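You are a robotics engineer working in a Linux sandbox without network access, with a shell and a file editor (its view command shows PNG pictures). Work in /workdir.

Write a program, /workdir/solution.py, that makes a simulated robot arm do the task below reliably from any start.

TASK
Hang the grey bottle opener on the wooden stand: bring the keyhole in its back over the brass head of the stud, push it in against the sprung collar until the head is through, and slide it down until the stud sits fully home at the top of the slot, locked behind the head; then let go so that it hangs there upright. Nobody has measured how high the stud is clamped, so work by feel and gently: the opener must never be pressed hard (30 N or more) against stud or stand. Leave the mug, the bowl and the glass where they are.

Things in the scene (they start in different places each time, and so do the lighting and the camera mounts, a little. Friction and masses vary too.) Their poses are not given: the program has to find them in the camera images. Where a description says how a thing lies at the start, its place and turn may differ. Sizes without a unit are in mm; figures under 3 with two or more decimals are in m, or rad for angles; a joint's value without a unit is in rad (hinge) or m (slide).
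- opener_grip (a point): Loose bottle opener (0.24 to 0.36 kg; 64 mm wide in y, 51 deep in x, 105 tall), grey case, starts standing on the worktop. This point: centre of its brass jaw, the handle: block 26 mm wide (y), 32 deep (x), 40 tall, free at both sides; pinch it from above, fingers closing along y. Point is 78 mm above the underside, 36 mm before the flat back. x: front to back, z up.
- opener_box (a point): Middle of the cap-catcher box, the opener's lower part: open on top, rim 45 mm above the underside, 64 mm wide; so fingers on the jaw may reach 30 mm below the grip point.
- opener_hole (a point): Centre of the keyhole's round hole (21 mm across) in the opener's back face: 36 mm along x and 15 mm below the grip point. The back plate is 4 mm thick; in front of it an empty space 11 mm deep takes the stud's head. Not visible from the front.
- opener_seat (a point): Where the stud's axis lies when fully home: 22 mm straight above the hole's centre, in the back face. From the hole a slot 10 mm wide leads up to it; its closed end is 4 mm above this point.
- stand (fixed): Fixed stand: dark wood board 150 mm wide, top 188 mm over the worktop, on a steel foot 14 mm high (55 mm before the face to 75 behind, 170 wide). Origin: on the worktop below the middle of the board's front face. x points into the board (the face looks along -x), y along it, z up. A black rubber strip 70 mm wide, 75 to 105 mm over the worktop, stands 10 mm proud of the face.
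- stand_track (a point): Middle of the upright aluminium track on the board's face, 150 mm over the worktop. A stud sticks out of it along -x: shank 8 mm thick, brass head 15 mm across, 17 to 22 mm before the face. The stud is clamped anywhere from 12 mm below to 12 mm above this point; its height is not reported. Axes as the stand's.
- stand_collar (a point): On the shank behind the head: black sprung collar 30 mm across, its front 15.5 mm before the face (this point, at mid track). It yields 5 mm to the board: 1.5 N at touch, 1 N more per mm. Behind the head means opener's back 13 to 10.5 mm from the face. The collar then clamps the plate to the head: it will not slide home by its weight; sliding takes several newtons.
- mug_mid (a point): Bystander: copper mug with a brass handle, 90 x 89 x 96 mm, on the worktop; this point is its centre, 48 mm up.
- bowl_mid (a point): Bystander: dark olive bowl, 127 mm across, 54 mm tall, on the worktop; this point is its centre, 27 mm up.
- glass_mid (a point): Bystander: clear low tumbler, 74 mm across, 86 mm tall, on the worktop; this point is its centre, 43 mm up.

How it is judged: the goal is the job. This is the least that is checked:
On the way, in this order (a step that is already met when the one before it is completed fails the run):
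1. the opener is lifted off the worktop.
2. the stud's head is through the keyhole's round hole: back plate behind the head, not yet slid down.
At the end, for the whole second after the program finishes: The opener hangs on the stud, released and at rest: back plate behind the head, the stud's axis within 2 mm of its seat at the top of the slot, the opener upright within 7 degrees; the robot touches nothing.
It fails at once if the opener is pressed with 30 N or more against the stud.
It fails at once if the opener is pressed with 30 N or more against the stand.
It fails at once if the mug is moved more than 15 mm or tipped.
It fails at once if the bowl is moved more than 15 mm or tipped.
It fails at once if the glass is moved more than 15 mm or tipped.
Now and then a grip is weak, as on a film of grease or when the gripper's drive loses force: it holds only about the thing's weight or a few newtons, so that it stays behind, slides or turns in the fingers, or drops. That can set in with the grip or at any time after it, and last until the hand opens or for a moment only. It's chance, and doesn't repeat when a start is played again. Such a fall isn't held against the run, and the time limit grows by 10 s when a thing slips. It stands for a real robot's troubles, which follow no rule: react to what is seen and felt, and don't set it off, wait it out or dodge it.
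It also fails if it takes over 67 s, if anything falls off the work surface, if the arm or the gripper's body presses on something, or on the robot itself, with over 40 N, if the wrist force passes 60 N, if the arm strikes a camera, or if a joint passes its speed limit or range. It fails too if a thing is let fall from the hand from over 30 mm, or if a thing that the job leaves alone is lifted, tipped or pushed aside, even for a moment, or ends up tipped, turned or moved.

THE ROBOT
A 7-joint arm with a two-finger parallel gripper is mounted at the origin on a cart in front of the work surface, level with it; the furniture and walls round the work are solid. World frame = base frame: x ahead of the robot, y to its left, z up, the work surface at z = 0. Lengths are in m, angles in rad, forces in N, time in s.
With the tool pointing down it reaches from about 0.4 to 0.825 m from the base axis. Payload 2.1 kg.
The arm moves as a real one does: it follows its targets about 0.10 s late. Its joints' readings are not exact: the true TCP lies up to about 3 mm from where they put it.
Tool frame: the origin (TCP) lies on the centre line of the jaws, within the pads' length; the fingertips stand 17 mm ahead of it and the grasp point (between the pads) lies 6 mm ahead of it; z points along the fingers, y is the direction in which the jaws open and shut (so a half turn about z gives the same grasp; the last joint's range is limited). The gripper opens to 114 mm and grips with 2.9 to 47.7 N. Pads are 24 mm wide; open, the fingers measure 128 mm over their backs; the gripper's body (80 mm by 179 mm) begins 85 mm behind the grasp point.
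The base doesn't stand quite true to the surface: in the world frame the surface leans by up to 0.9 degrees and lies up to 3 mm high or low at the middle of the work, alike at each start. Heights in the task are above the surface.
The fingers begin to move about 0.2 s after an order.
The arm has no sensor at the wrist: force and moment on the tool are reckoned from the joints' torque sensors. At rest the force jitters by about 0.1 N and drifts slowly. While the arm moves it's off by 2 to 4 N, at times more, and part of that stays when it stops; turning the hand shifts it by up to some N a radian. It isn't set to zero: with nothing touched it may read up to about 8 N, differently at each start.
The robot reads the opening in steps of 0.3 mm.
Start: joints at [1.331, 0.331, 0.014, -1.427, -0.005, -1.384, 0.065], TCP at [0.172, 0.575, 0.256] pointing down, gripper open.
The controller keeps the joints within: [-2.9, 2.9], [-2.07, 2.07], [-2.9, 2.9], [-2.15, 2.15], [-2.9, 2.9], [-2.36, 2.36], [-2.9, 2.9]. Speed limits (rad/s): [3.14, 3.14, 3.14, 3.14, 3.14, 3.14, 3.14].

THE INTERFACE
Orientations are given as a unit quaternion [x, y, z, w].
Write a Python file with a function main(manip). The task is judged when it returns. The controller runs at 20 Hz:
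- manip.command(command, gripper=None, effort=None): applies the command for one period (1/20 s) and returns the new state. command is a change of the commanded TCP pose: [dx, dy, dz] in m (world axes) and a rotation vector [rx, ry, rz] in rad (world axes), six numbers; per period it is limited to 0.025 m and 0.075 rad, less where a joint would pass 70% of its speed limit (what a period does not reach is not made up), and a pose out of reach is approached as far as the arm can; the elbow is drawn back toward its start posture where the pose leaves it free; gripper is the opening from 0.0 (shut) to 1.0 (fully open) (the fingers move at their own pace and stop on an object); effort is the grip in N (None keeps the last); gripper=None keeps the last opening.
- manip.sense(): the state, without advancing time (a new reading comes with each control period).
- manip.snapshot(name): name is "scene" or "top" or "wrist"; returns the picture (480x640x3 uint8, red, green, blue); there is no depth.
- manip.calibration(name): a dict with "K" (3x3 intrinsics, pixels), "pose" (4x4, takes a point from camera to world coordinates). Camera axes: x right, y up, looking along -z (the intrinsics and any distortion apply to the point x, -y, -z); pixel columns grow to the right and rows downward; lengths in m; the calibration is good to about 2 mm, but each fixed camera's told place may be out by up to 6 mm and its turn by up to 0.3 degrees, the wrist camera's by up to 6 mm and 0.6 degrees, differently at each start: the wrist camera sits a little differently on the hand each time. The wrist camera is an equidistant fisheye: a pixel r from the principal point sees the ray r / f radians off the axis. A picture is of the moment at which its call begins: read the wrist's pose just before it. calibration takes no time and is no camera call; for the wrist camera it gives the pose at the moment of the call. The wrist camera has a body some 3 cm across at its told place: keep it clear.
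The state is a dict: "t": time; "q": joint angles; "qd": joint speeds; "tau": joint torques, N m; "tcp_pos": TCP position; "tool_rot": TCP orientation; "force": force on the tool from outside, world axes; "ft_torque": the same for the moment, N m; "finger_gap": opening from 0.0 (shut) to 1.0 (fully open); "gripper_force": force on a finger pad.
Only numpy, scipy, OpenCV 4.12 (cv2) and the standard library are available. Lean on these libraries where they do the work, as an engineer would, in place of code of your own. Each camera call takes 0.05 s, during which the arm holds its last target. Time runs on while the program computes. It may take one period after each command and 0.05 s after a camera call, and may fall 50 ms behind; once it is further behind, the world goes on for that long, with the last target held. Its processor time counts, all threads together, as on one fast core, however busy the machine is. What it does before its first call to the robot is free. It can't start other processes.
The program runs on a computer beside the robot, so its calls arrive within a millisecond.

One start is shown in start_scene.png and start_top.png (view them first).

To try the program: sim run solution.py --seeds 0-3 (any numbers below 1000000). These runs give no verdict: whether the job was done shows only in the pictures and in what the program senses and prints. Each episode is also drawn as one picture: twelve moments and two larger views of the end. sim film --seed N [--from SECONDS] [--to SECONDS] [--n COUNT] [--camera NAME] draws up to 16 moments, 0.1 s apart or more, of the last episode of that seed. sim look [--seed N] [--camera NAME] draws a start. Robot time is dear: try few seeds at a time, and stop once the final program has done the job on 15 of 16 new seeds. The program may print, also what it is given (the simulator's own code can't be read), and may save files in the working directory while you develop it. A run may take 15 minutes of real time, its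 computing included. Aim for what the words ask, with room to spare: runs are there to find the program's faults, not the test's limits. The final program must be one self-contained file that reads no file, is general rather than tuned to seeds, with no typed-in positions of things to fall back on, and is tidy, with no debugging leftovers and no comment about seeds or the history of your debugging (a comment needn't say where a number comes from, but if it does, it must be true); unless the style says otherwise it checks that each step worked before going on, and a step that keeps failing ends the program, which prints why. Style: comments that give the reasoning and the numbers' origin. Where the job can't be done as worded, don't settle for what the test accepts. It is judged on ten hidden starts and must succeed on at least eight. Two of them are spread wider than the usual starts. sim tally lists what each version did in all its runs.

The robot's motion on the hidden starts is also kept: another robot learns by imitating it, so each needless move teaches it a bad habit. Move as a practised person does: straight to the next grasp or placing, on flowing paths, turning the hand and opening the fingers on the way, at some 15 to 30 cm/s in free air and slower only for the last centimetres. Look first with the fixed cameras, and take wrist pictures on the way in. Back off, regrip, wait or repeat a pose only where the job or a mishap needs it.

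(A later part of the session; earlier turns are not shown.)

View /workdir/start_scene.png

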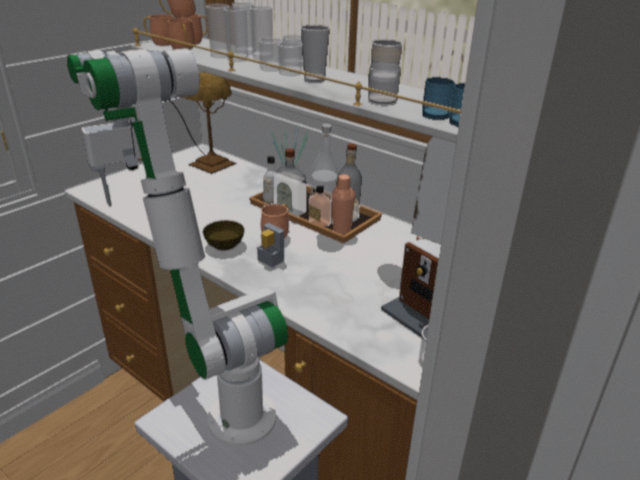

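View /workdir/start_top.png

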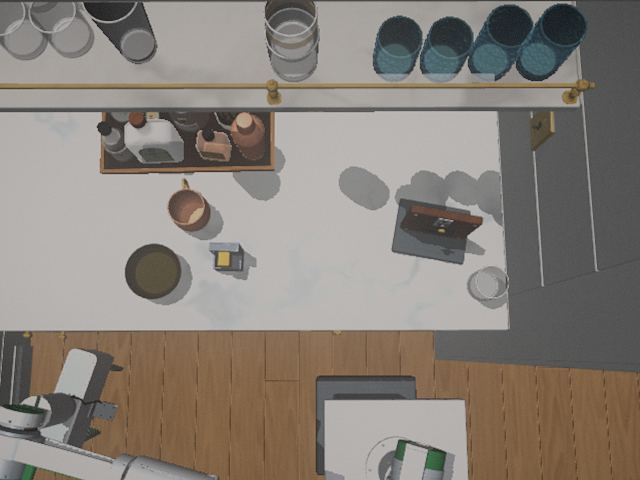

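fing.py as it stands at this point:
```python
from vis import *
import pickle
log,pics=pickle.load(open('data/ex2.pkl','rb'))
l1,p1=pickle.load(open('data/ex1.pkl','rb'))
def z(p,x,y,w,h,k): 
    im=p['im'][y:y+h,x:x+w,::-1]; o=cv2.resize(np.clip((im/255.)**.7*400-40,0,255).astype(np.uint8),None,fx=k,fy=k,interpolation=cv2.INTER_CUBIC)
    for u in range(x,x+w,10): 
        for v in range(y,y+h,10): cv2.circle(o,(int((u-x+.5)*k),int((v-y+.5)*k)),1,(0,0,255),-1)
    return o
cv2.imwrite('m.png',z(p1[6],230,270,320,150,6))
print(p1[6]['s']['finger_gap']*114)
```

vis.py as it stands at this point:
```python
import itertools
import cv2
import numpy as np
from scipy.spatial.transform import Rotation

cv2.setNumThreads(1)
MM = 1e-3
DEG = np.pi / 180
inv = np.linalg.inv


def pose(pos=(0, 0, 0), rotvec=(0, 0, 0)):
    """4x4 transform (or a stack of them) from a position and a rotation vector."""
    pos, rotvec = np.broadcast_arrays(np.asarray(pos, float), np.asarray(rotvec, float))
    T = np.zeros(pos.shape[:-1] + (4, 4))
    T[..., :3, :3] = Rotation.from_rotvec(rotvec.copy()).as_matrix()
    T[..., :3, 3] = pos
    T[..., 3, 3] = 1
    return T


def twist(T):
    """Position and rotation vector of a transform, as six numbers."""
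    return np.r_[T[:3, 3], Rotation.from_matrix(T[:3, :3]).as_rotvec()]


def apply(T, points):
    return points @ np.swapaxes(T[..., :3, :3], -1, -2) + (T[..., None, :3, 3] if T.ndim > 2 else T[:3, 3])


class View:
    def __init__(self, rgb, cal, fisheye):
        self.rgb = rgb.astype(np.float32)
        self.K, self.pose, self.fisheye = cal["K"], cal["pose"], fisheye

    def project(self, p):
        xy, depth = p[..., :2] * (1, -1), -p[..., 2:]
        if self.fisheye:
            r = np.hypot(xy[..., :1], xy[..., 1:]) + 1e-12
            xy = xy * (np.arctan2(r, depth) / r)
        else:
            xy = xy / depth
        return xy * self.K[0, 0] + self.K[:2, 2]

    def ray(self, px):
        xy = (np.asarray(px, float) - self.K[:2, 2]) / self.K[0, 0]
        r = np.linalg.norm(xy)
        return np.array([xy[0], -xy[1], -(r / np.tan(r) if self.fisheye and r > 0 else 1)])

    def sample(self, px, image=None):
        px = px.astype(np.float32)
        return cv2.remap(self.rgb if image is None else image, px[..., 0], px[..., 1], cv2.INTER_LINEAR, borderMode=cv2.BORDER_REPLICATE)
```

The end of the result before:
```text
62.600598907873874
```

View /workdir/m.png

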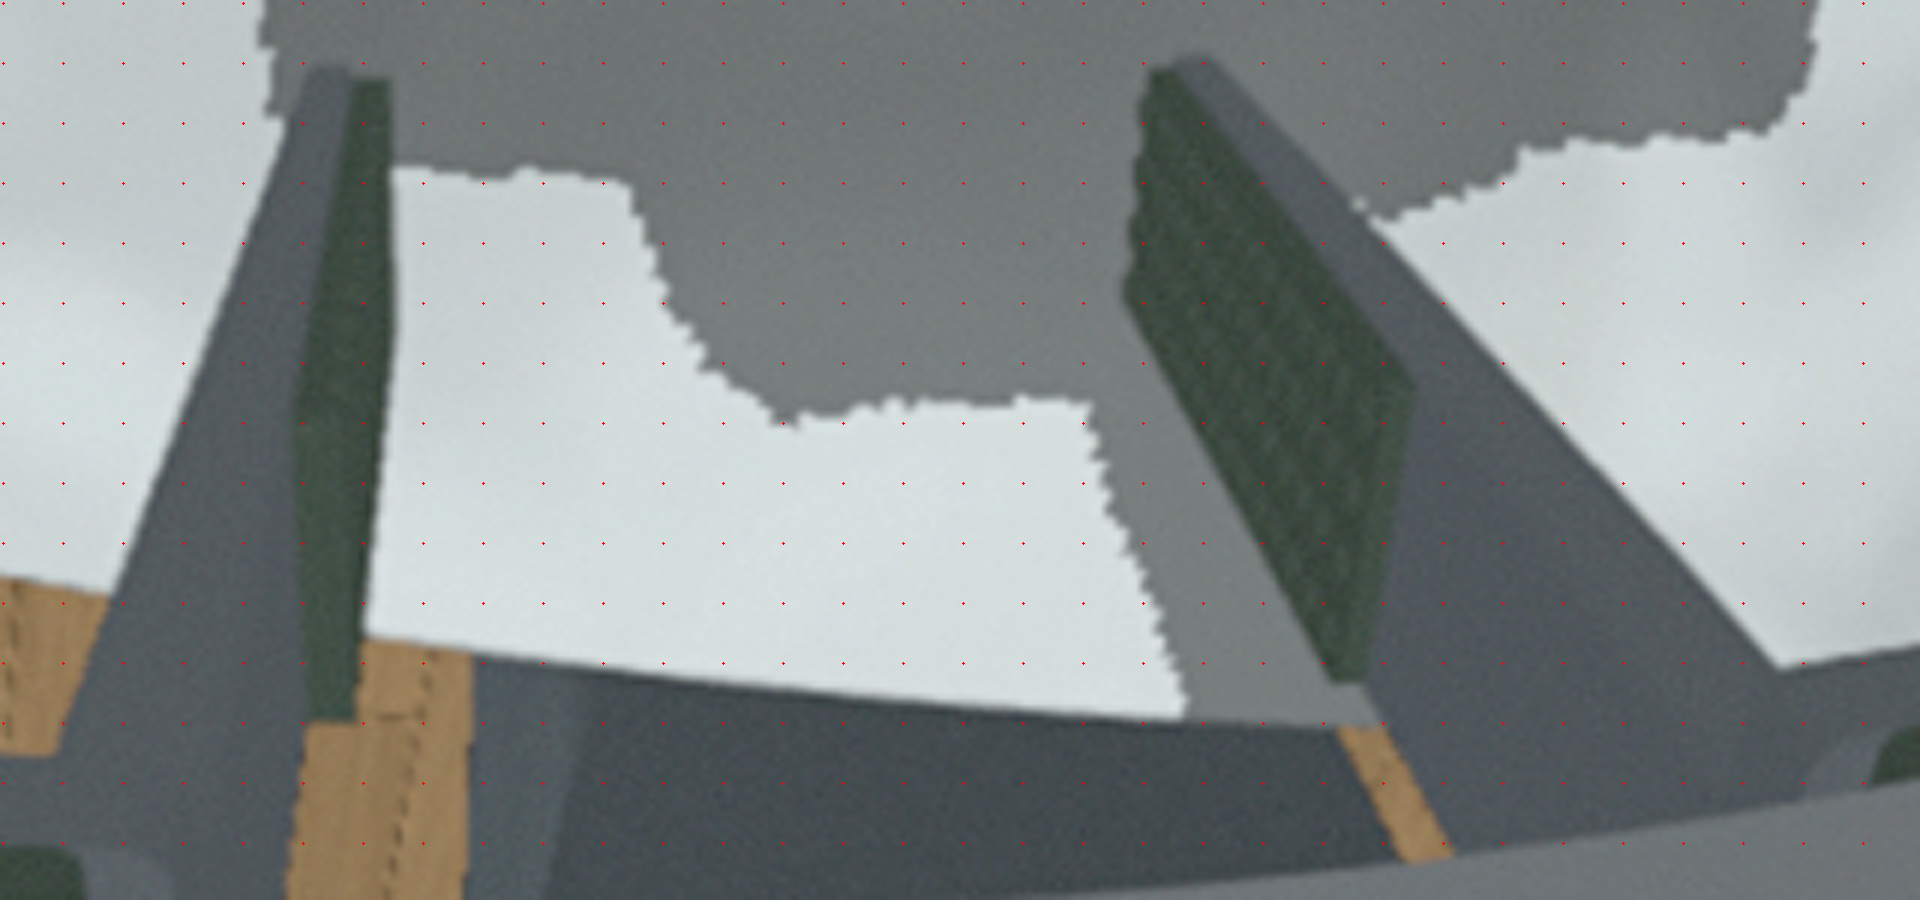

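```bash
cd /workdir; cat >> vis.py <<'E'


class Solid:
    """A convex block given by its 8 corners (x slowest, z fastest), edges rounded by `radius`."""
    FACES = np.array([[0, 1, 3, 2], [4, 6, 7, 5], [0, 4, 5, 1], [2, 3, 7, 6], [0, 2, 6, 4], [1, 5, 7, 3]])

    def __init__(self, corners, radius=0.0, step=3 * MM, creases=True):
        c = np.asarray(corners, float)
        self.corners, self.radius, self.creases = c, radius, creases and not radius
        quad = c[self.FACES]
        n = np.cross(quad[:, 2] - quad[:, 0], quad[:, 3] - quad[:, 1])
        n *= np.sign(np.sum(n * (quad.mean(1) - c.mean(0)), 1))[:, None]
        self.normals = n / np.linalg.norm(n, axis=1, keepdims=True)
        self.offsets = np.sum(self.normals * quad.mean(1), 1)
        rows = []
        for f, g in itertools.combinations(range(6), 2):
            shared = np.intersect1d(self.FACES[f], self.FACES[g])
            if len(shared) == 2:
                a, b = c[shared]
                length = np.linalg.norm(b - a)
                count = max(1, int(length / step))
                rows += [np.r_[a + (b - a) * (i + .5) / count, (b - a) / length, f, g] for i in range(count)]
        rows = np.array(rows)
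        self.points, self.tangents, self.sides = rows[:, :3], rows[:, 3:6], rows[:, 6:].astype(int)

    def edges(self, eye):
        facing = (self.normals @ eye > self.offsets)[self.sides]
        outline = facing[:, 0] != facing[:, 1]
        keep = facing.any(1) if self.creases else outline
        p, t = self.points[keep], self.tangents[keep]
        out = np.cross(t, p - eye)
        out *= np.sign(np.sum(out * self.normals[self.sides[keep]].sum(1), 1))[:, None]
        out /= np.linalg.norm(out, axis=1, keepdims=True) + 1e-12
        return p + self.radius * out, t, out, outline[keep]

    def hides(self, eye, points, margin=0.0):
        start = self.normals @ eye - (self.offsets + self.radius + margin)
        rate = (points - eye) @ self.normals.T
        at = -start / np.where(np.abs(rate) < 1e-12, 1e-12, rate)
        enter = np.where(rate < 0, at, 0).max(1)
        leave = np.where(rate >= 0, at, 1).min(1)
        return enter < np.minimum(leave, 1)


def block(x, y, z, radius=0.0, **kw):
    spans = [(lo + radius, hi - radius) for lo, hi in (x, y, z)]
    return Solid(np.array(list(itertools.product(*spans))) * MM, radius * MM, **kw)
E
cat > fing.py <<'E'
from vis import *
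import pickle
from scipy.optimize import least_squares
np.set_printoptions(precision=2,suppress=True,linewidth=200)
l1,p1=pickle.load(open('data/ex1.pkl','rb'))
p=p1[6];v=View(p['im'],p['cal'],True)
def tool(s): return pose(s['tcp_pos'],Rotation.from_quat(s['tool_rot']).as_rotvec())
X0=inv(tool(p['s']))@p['cal']['pose']
Rr=np.array([(1150,70),(1175,66),(1415,385),(1362,683),(1335,683),(1123,293)]);L=np.array([(390,80),(352,79),(295,415),(310,720),(355,720),(397,320)])
obs=np.vstack([Rr,L])/6-.5+(230,270)
def model(x):
    w0,w1,z0,z1,t=x[:5];g=31.3
    return np.vstack([[(w0,s*g,z0),(w0,s*(g+t),z0),(w1,s*(g+t),z1),(-w1,s*(g+t),z1),(-w1,s*g,z1),(-w0,s*g,z0)] for s in(1,-1)])*MM
def f(x):
    X=X0@pose(x[5:8]*MM,x[8:11]*DEG)
    return np.r_[(v.project(apply(inv(X),model(x)))-obs).ravel()/.4,x[5:8]/4,x[8:11]/.4,(x[2]-16.5)/1]
r=least_squares(f,np.r_[12,12,17,-25,3,np.zeros(6)]);print(r.x,r.fun,np.sqrt(np.diag(inv(r.jac.T@r.jac))))
print(X0)
E
python3 fing.py
```

```text
[ 10.64  11.04  16.27 -40.99   2.48  -1.92   3.74  -2.79  -0.07  -0.4   -0.29] [-1.28 -0.48  0.12  0.88  1.18 -0.86  1.03 -1.71 -2.42 -0.28  1.13  2.72 -0.48 -0.4   2.64  0.03 -0.5   0.89  0.77  0.65 -1.41  0.9  -0.62 -2.36 -0.48  0.93 -0.7  -0.18 -1.   -0.73 -0.23] [0.1  0.08 0.97 1.04 0.11 0.4  0.66 1.09 0.2  0.13 0.09]
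[[-0.    0.97  0.25  0.07]
 [ 1.    0.    0.   -0.02]
 [ 0.    0.25 -0.97 -0.16]
 [ 0.    0.    0.    1.  ]]
```

```bash
cd /workdir; cat > lag.py <<'E'
import pickle,numpy as np,cv2
np.set_printoptions(precision=3,suppress=True,linewidth=200)
A=[];b=[]
for f in ['ex1','ex2']:
    log,_=pickle.load(open('data/%s.pkl'%f,'rb'))
    t=np.round(np.array([l[0]['t'] for l in log])*20).astype(int);c=np.array([l[1] for l in log]);m=np.array([l[0]['tcp_pos'] for l in log])
    C=c[np.searchsorted(t,np.arange(t[-1]+1),side='right')-1]
    for i in range(20,len(t)):
        for k in range(3):
            A.append(np.r_[[C[t[i]-j,k]-C[t[i],k] for j in range(1,7)],np.eye(3)[k]]);b.append(m[i,k]-C[t[i],k])
A=np.array(A);b=np.array(b);x=np.linalg.lstsq(A,b,rcond=None)[0];print(x[:6],x[6:]*1e3,(A@x-b).std()*1e3,np.abs(A@x-b).max())
ims=[]
for i in range(1,13):
    im=cv2.imread('pics/look_%d.png'%i);h=cv2.cvtColor(cv2.GaussianBlur(im,(0,0),.8),cv2.COLOR_BGR2HSV)
    o=im//2
    o[((h[...,0]<14)|(h[...,0]>172))&(h[...,1]>80)&(h[...,2]<115)]=(0,0,255)
    o[(h[...,0]>16)&(h[...,0]<32)&(h[...,1]>110)&(h[...,2]>90)]=(0,255,255)
    ims.append(o[60:380])
cv2.imwrite('m.png',np.vstack([np.hstack(ims[i:i+3]) for i in range(0,12,3)]))
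E
python3 lag.py
```

View /workdir/m.png

```text
[-0.067  0.557  0.488  0.168 -0.139 -0.122] [ 1.645 -0.072  4.633] 0.7814574016977935 0.006375765898336792
```

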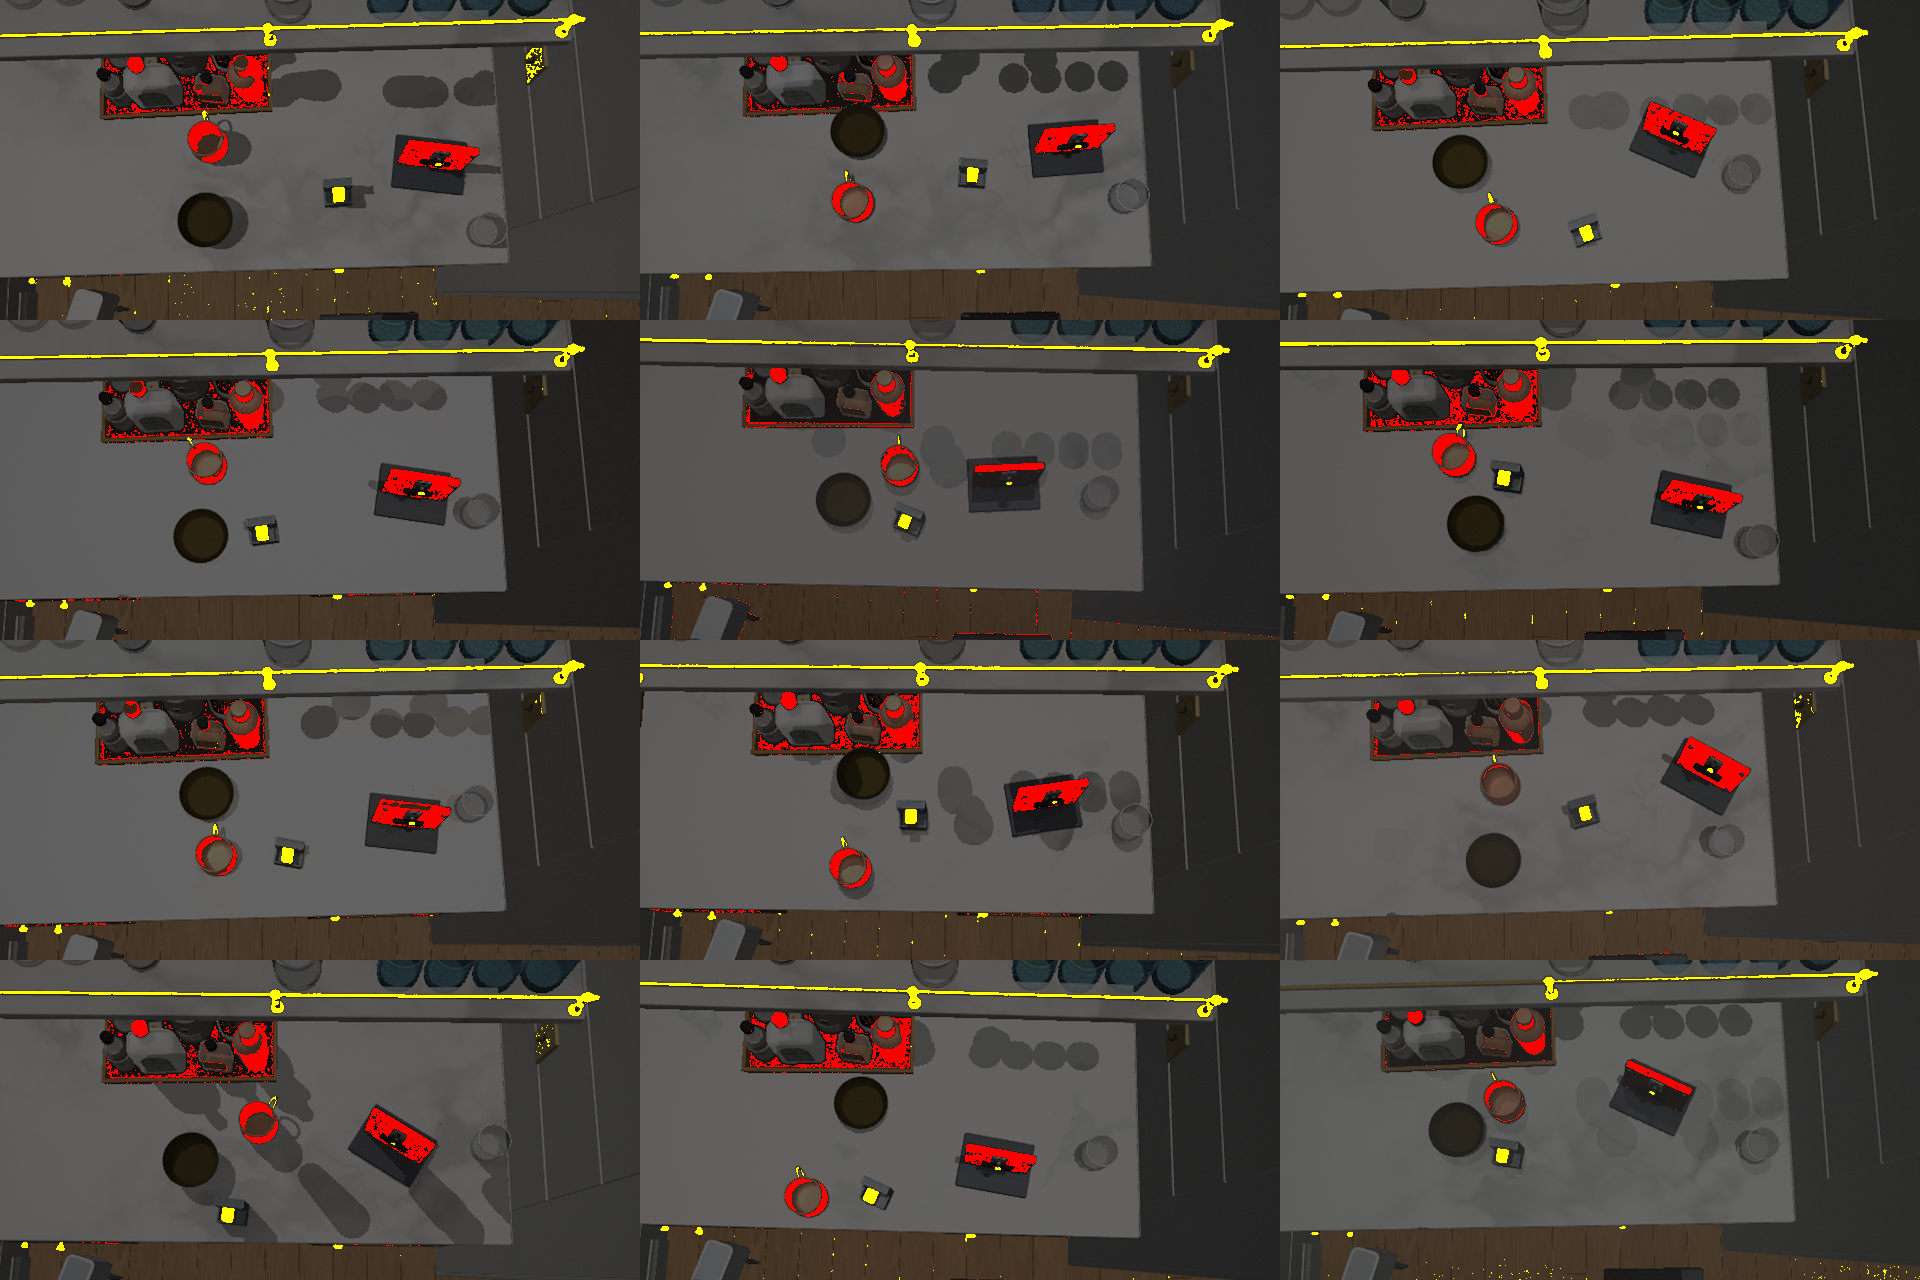

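```bash
cd /workdir; cat > vis.py <<'E'
import itertools

import cv2
import numpy as np
from scipy.interpolate import BSpline
from scipy.optimize import least_squares
from scipy.spatial.transform import Rotation

cv2.setNumThreads(1)        # all threads' time is charged, so more of them gain nothing
MM = 1e-3
DEG = np.pi / 180
inv, norm = np.linalg.inv, np.linalg.norm


# ---------------------------------------------------------------- poses

def pose(pos=(0, 0, 0), rotvec=(0, 0, 0)):
    """4x4 transform (or a stack of them) from a position and a rotation vector."""
    pos, rotvec = np.broadcast_arrays(np.asarray(pos, float), np.asarray(rotvec, float))
    T = np.zeros(pos.shape[:-1] + (4, 4))
    T[..., :3, :3] = Rotation.from_rotvec(rotvec.copy()).as_matrix()
    T[..., :3, 3] = pos
    T[..., 3, 3] = 1
    return T


def twist(T):
    """The inverse of pose(): position and rotation vector as six numbers."""
    return np.r_[T[:3, 3], Rotation.from_matrix(T[:3, :3]).as_rotvec()]


def shift(x=0.0, y=0.0, z=0.0):
    """Pure translation, in mm."""
    T = np.eye(4)
    T[:3, 3] = x * MM, y * MM, z * MM
    return T


def apply(T, points):
    return points @ T[:3, :3].T + T[:3, 3]


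def spread(mm, degrees):
    """Six standard deviations of a pose."""
    return np.r_[np.broadcast_to(mm, 3) * MM, np.broadcast_to(degrees, 3) * DEG]


def grid(*axes):
    """All combinations of the values given for x, y and z (mm), in m."""
    return np.array(list(itertools.product(*axes))) * MM


# ---------------------------------------------------------------- shapes

# Colour mixes in which a part stands out from all around it, whatever the shading.
YELLOWNESS = np.float32([0.5, 0.5, -1])
GREENNESS = np.float32([-2, 4, -2])


class Block:
    """A box (spans in mm) whose edges are sampled for matching against a picture."""
    NORMALS = np.vstack([-np.eye(3), np.eye(3)])

    def __init__(self, x, y, z, radius=0.0, tint=None, step=3.0):
        self.lo, self.hi = np.array([x, y, z]).T * MM
        self.radius, self.tint = radius * MM, tint
        core = np.r_[self.lo + self.radius, self.hi - self.radius]
        self.planes = core * np.repeat([-1, 1], 3)
        points, tangents, faces = [], [], []
        for f, g in itertools.combinations(range(6), 2):
            if f % 3 == g % 3:
                continue
            axis = 3 - f % 3 - g % 3
            length = core[axis + 3] - core[axis]
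            count = max(1, int(length / (step * MM)))
            p = np.empty((count, 3))
            p[:, f % 3], p[:, g % 3] = core[f], core[g]
            p[:, axis] = core[axis] + length * (np.arange(count) + 0.5) / count
            points.append(p)
            tangents += [np.eye(3)[axis]] * count
            faces += [(f, g)] * count
        self.points, self.tangents, self.faces = np.vstack(points), np.array(tangents), np.array(faces)

    def edges(self, eye):
        """Edge points that face the eye, with their tangents and outward directions."""
        facing = (self.NORMALS @ eye > self.planes)[self.faces]
        # A rounded edge, or one within a single tint, is sharp only where it is the outline.
        only_outline = self.radius > 0 or self.tint is not None
        keep = facing[:, 0] != facing[:, 1] if only_outline else facing.any(1)
        p, t = self.points[keep], self.tangents[keep]
        out = np.cross(t, p - eye)
        out /= norm(out, axis=1, keepdims=True) + 1e-12
        out[np.sum(out * self.NORMALS[self.faces[keep]].sum(1), 1) < 0] *= -1
        return p + self.radius * out, t, out

    def hides(self, eye, points, margin):
        """Which of the sight lines from the eye pass through the box grown by the margin."""
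        with np.errstate(divide="ignore", invalid="ignore"):
            a = (self.lo - margin - eye) / (points - eye)
            b = (self.hi + margin - eye) / (points - eye)
        return np.minimum(a, b).max(1) < np.minimum(np.maximum(a, b).min(1), 1)


def pads(gap):
    """The two green finger pads in the tool frame (sizes measured in wrist pictures)."""
    half = gap / 2
    return [Block((-11, 11), y, (-41, 16), tint=GREENNESS, step=2) for y in ((half, half + 2.5), (-half - 2.5, -half))]


def hand(gap):
    """What hides things from the wrist camera: both fingers and the gripper's body."""
    half = gap / 2
    return [Block((-12, 12), y, z, step=1e3) for near, far, z in ((half, half + 9, (-25, 17)), (half, half + 14, (-80, -25)))
            for y in ((near, far), (-far, -near))] + [Block((-40, 40), (-90, 90), (-140, -79), step=1e3)]


# Opener, about its grip point: case, cap box and brass jaw.
OPENER = [Block((17, 36), (-32, 32), (-78, 27)),
          Block((-15, 17), (-32, 32), (-78, -33)),
          Block((-16, 17), (-13, 13), (-20, 20), radius=2.5, tint=YELLOWNESS, step=2)]
# Stand, about its origin: board and foot.
STAND = [Block((0, 18), (-75, 75), (14, 188), radius=3, step=6),
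         Block((-55, 75), (-85, 85), (0, 14), radius=3, step=6)]


# ---------------------------------------------------------------- pictures

class View:
    """One picture with its camera, and the matching of block models against it."""

    def __init__(self, rgb, calibration, fisheye):
        self.rgb = cv2.GaussianBlur(rgb, (3, 3), 0.6).astype(np.float32)
        self.K, self.pose, self.fisheye = calibration["K"], calibration["pose"], fisheye
        self.screens = []           # (pose in the camera frame, blocks) of what is in the way

    def project(self, p):
        x, y, depth = p[..., 0], -p[..., 1], -p[..., 2]
        if self.fisheye:
            r = np.sqrt(x * x + y * y) + 1e-9
            scale = np.arctan2(r, depth) / r
        else:
            scale = 1 / depth
        return np.stack([x * scale, y * scale], -1) * self.K[0, 0] + self.K[:2, 2]

    def at_height(self, px, z):
        """World point at height z that a fixed camera sees at a pixel."""
        u, v = (np.asarray(px) - self.K[:2, 2]) / self.K[0, 0]
        ray = self.pose[:3, :3] @ (u, -v, -1)
        return self.pose[:3, 3] + ray * (z - self.pose[2, 3]) / ray[2]

    def inside(self, px, border):
        return np.all((px > border) & (px < np.array(self.rgb.shape[1::-1]) - 1 - border), axis=-1)

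    def colours(self, px):
        return cv2.remap(self.rgb, px.astype(np.float32), None, cv2.INTER_LINEAR, borderMode=cv2.BORDER_REPLICATE)

    def visible_edges(self, model, T):
        """Unhidden edge samples of a model at camera pose T: points, pixels, image normals, tints."""
        eye = inv(T)[:3, 3]
        parts = [block.edges(eye) for block in model]
        p, tangent, out = (np.vstack(column) for column in zip(*parts))
        owner = np.repeat(np.arange(len(model)), [len(part[0]) for part in parts])
        tint = np.float32([np.zeros(3) if b.tint is None else b.tint for b in model])[owner]
        seen = apply(T, p)
        px = self.project(seen)
        keep = self.inside(px, 4)
        for i, block in enumerate(model):
            keep &= (owner == i) | ~block.hides(eye, p, 0.3 * MM)
        for screen, blocks in self.screens:
            back = inv(screen)
            there = apply(back, seen)
            for block in blocks:
                keep &= ~block.hides(back[:3, 3], there, 0.5 * MM)
        along = self.project(apply(T, p + MM * tangent)) - px
        normal = along[:, ::-1] * (1, -1) / (norm(along, axis=1, keepdims=True) + 1e-9)
        normal[np.sum(normal * (self.project(apply(T, p + MM * out)) - px), 1) < 0] *= -1
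        return p[keep], px[keep], normal[keep], tint[keep]

    @staticmethod
    def contrast(inner, outer, tint):
        """Colour step across an edge relative to the brightness; tinted parts must be on the inner side."""
        step = inner - outer
        tinted = np.maximum(np.einsum("nsc,nc->ns", step, tint), 0)
        plain = np.sqrt(np.einsum("nsc,nsc->ns", step, step) / 3)
        return np.where(tint.any(1)[:, None], tinted, plain) / ((inner + outer) @ np.full(3, 1 / 6, np.float32) + 20)

    def search(self, model, poses, offsets, width=1.5):
        """Best of the poses, each moved by each of the offsets (camera axes), and its share of matched edges."""
        best, best_score = poses[0], 0.0
        for T in poses:
            p, _, normal, tint = self.visible_edges(model, T)
            if len(p) < 20:
                continue
            thin = slice(None, None, len(p) // 120 + 1)
            px = self.project((apply(T, p[thin])[:, None] + offsets).astype(np.float32))
            across = width * normal[thin, None]
            step = self.contrast(self.colours(px - across), self.colours(px + across), tint[thin])
            score = np.mean(step / (step + 0.12), axis=0)       # saturates: many edges beat strong edges
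            i = np.argmax(score)
            if score[i] > best_score:
                best, best_score = pose(offsets[i]) @ T, score[i]
        return best, best_score

    def fit(self, model, T, sigma, reaches=(4, 2, 1.5)):
        """Refine camera pose T on the edges; returns it, its covariance and the share of edges found.

        sigma is how far T may be out (model axes); each round looks `reach` pixels either side of the edges.
        """
        guess, prior = T, np.diag(sigma ** -2.0)
        for reach in reaches:
            p, px, normal, tint = self.visible_edges(model, T)
            if len(p) < 20:
                return guess, inv(prior), 0.0
            s = np.arange(-2 * reach - 1.5, 2 * reach + 1.6, 0.5)
            profile = self.colours(px[:, None] + s[:, None] * normal[:, None])
            step = self.contrast(profile[:, :-4], profile[:, 4:], tint)
            left, mid, right = step[:, :-2], step[:, 1:-1], step[:, 2:]
            s = s[3:-3]
            peak = (mid >= left) & (mid > right) & (mid > 0.05)
            merit = peak * mid / (mid + 0.12) * np.exp(-0.5 * (s / reach) ** 2)
            pick = np.arange(len(p)), merit.argmax(1)
            a, b, c = left[pick], mid[pick], right[pick]
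            found = s[pick[1]] + 0.25 * (a - c) / np.minimum(a - 2 * b + c, -1e-6)     # top of the parabola
            trust = peak[pick] * b / (b + 0.12)
            # How far each edge moves across itself for each of the six small motions.
            motions = np.concatenate([np.tile(np.eye(3)[:, None], (1, len(p), 1)), np.cross(np.eye(3)[:, None], p)])
            J = np.sum((self.project(apply(T, p + 1e-5 * motions)) - px) * normal, axis=2).T / 1e-5
            before, move = twist(inv(guess) @ T), np.zeros(6)
            for scale in reach * np.array([1, 0.6, 0.4, 0.3]):      # Cauchy weights, tightening
                w = trust / (1 + ((found - J @ move) / scale) ** 2)
                information = (J.T * w) @ J + prior
                move = np.linalg.solve(information, (J.T * w) @ found - prior @ before)
            T = T @ pose(move[:3], move[3:])
        return T, inv(information), np.mean((trust > 0) & (np.abs(found - J @ move) < 1))

    def blobs(self, mask):
        """Pixel lists of the connected parts of a mask."""
        contours, _ = cv2.findContours(mask.astype(np.uint8), cv2.RETR_EXTERNAL, cv2.CHAIN_APPROX_SIMPLE)
        return [cv2.minAreaRect(contour) for contour in contours if len(contour) > 3]
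E
cat > dbg.py <<'E'
from vis import *
import pickle,time
np.set_printoptions(precision=2,suppress=True,linewidth=200)
def tool(s): return pose(s['tcp_pos'],Rotation.from_quat(s['tool_rot']).as_rotvec())
def show(t): return np.r_[t[:3]/MM,t[3:]/DEG]
def over(v,items,size=(640,480),pad=12):
    P=[v.visible_edges(m,T)[1] for m,T in items];A=np.vstack(P)
    if not len(A): A=np.array([[0,0],[639,479]])
    lo=A.min(0)-pad;hi=A.max(0)+pad;k=min(size[0]/(hi-lo)[0],size[1]/(hi-lo)[1])
    M=np.array([[k,0,-k*lo[0]],[0,k,-k*lo[1]]])
    o=cv2.warpAffine(np.clip((v.rgb[...,::-1]/255)**.7*280,0,255).astype(np.uint8),M,size,flags=cv2.INTER_CUBIC)
    for q in A: cv2.circle(o,tuple(np.round((q-lo)*k*16).astype(int)),14,(0,0,255),-1,cv2.LINE_AA,4)
    return o
def sheet(ims,n=3,f='m.png'):
    ims=ims+[ims[0]*0]*(-len(ims)%n);cv2.imwrite(f,np.vstack([np.hstack(ims[i:i+n]) for i in range(0,len(ims),n)]))
E
cat > t1.py <<'E'
from dbg import *
_,p2=pickle.load(open('data/ex2.pkl','rb'));_,p1=pickle.load(open('data/ex1.pkl','rb'))
ims=[]
p=p1[5];v=View(p['im'],p['cal'],True);X0=inv(tool(p['s']))@v.pose
for p in p1[2:7]+p2[2:6]:
    v=View(p['im'],p['cal'],True);m=pads(p['s']['finger_gap']*114)
    t=time.time();T,sc=v.search(m,[inv(X0)],grid(np.arange(-9,9.1,1),np.arange(-9,9.1,1),[-5,0,5]));t1=time.time()
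    T,C,q=v.fit(m,T,spread(4,.4));print('pads',sc,q,show(twist(inv(X0)@inv(T))),show(np.sqrt(np.diag(C))),t1-t,time.time()-t1)
ims.append(over(v,[(m,T)]));X=inv(T)
O=pose((.533,.267,.078),(0,0,12*DEG));S=pose((.545,-.132,0),(0,0,-14*DEG))
for name,model,W,ps in(('o',OPENER,O,p1[2:5]+p2[2:8]),('s',STAND,S,p1[9:12]+p2[9:13])):
  for p in ps:
    v=View(p['im'],p['cal'],True);cam=tool(p['s'])@X;v.screens=[(inv(X),hand(p['s']['finger_gap']*114))]
    t=time.time();T,sc=v.search(model,[inv(cam)@W],grid(np.arange(-12,12.1,1.5),np.arange(-12,12.1,1.5),[0]));t1=time.time()
    T,C,q=v.fit(model,T,spread(5,2));print(name,'%.2f %.2f'%(sc,q),show(twist(cam@T)),show(np.sqrt(np.diag(C))),'%.3f %.3f'%(t1-t,time.time()-t1))
    ims.append(over(v,[(model,T)]))
sheet(ims[:1]+ims[2:4]+ims[5:11]+ims[-6:])
E
python3 t1.py
```

View /workdir/m.png

```text
pads 0.5743739 0.9 [-1.21  3.5  -2.8   0.06 -0.2  -0.37] [0.21 0.08 0.32 0.15 0.33 0.26] 0.015618324279785156 0.008950948715209961
pads 0.59360015 0.98125 [-1.62  3.55 -2.91  0.08 -0.35 -0.34] [0.18 0.08 0.32 0.15 0.31 0.24] 0.013159036636352539 0.006230354309082031
pads 0.5690408 0.93125 [-1.49  3.51 -2.93  0.1  -0.3  -0.34] [0.19 0.09 0.32 0.17 0.31 0.26] 0.010303735733032227 0.005649566650390625
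pads 0.54390156 0.8875 [-1.72  3.47 -2.92  0.05 -0.36 -0.27] [0.2  0.08 0.32 0.16 0.32 0.26] 0.009042501449584961 0.00585627555847168
pads 0.5378985 0.9125 [-1.76  3.46 -2.83  0.04 -0.35 -0.16] [0.2  0.08 0.32 0.17 0.32 0.27] 0.010065793991088867 0.00715947151184082
pads 0.5367431 0.83125 [-1.13  3.56 -2.83  0.09 -0.18 -0.43] [0.19 0.08 0.33 0.16 0.32 0.26] 0.012050390243530273 0.0057408809661865234
pads 0.5378938 0.93125 [-1.61  3.31 -2.76  0.12 -0.34 -0.3 ] [0.21 0.09 0.33 0.17 0.32 0.27] 0.009181737899780273 0.006385087966918945
pads 0.52530015 0.9 [-1.63  3.42 -2.92  0.08 -0.32 -0.24] [0.21 0.09 0.33 0.17 0.32 0.28] 0.0090484619140625 0.005621433258056641
pads 0.5315229 0.90625 [-1.78  3.38 -2.87  0.08 -0.38 -0.22] [0.21 0.09 0.32 0.16 0.32 0.28] 0.009001016616821289 0.00658869743347168
o 0.64 0.86 [533.55 267.21  71.74  -0.08  -0.53  15.34] [0.54 0.65 1.16 0.32 0.29 0.32] 0.005 0.009
o 0.68 0.88 [531.6  269.09  72.63  -0.06  -0.79  15.15] [0.31 0.22 1.04 0.2  0.26 0.26] 0.004 0.010
o 0.65 0.91 [530.69 270.1   73.07  -0.5   -1.03  14.58] [0.24 0.13 1.02 0.23 0.24 0.26] 0.004 0.008
o 0.60 0.76 [531.79 266.17  73.47  -0.16  -0.33  15.25] [0.28 1.14 1.59 0.49 0.22 0.32] 0.006 0.011
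o 0.66 0.89 [530.1  265.95  71.86   0.17  -0.54  14.66] [0.16 0.49 1.14 0.31 0.14 0.21] 0.004 0.009
o 0.54 0.76 [529.15 267.25  73.77   0.11  -0.4   15.12] [0.31 0.32 1.15 0.26 0.18 0.32] 0.004 0.009
o 0.60 0.92 [529.06 268.11  75.7   -0.43  -0.46  15.01] [0.16 0.11 0.74 0.17 0.13 0.26] 0.005 0.008
o 0.66 0.98 [529.6  268.83  77.01  -0.51  -0.55  13.43] [0.15 0.13 0.6  0.16 0.11 0.26] 0.004 0.008
o 0.68 1.00 [530.11 265.68  77.02  -0.38  -0.51  12.05] [0.16 0.13 0.62 0.15 0.11 0.25] 0.005 0.010
s 0.63 0.95 [ 543.74 -129.29   -0.67   -0.04   -0.64  -12.02] [0.2  0.25 0.65 0.11 0.12 0.13] 0.005 0.006
s 0.63 0.94 [ 543.11 -129.03   -1.01   -0.16   -0.69  -12.12] [0.17 0.19 0.67 0.09 0.11 0.12] 0.004 0.007
s 0.55 0.89 [ 542.94 -129.24   -0.59   -0.15   -0.75  -12.16] [0.14 0.21 0.55 0.12 0.06 0.1 ] 0.003 0.007
s 0.72 0.98 [ 543.79 -127.91    0.35   -0.15   -0.66  -12.24] [0.2  0.2  0.81 0.16 0.15 0.18] 0.003 0.006
s 0.61 0.84 [ 543.23 -128.02    0.53   -0.24   -0.64  -12.3 ] [0.18 0.21 0.65 0.14 0.09 0.13] 0.005 0.006
s 0.53 0.87 [ 542.91 -128.25   -0.46    0.24   -0.89  -12.19] [0.13 0.21 0.44 0.2  0.05 0.09] 0.004 0.007
s 0.57 0.76 [ 542.71 -128.28    0.47   -0.22   -0.85  -12.27] [0.14 0.2  0.45 0.16 0.05 0.08] 0.003 0.008
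```

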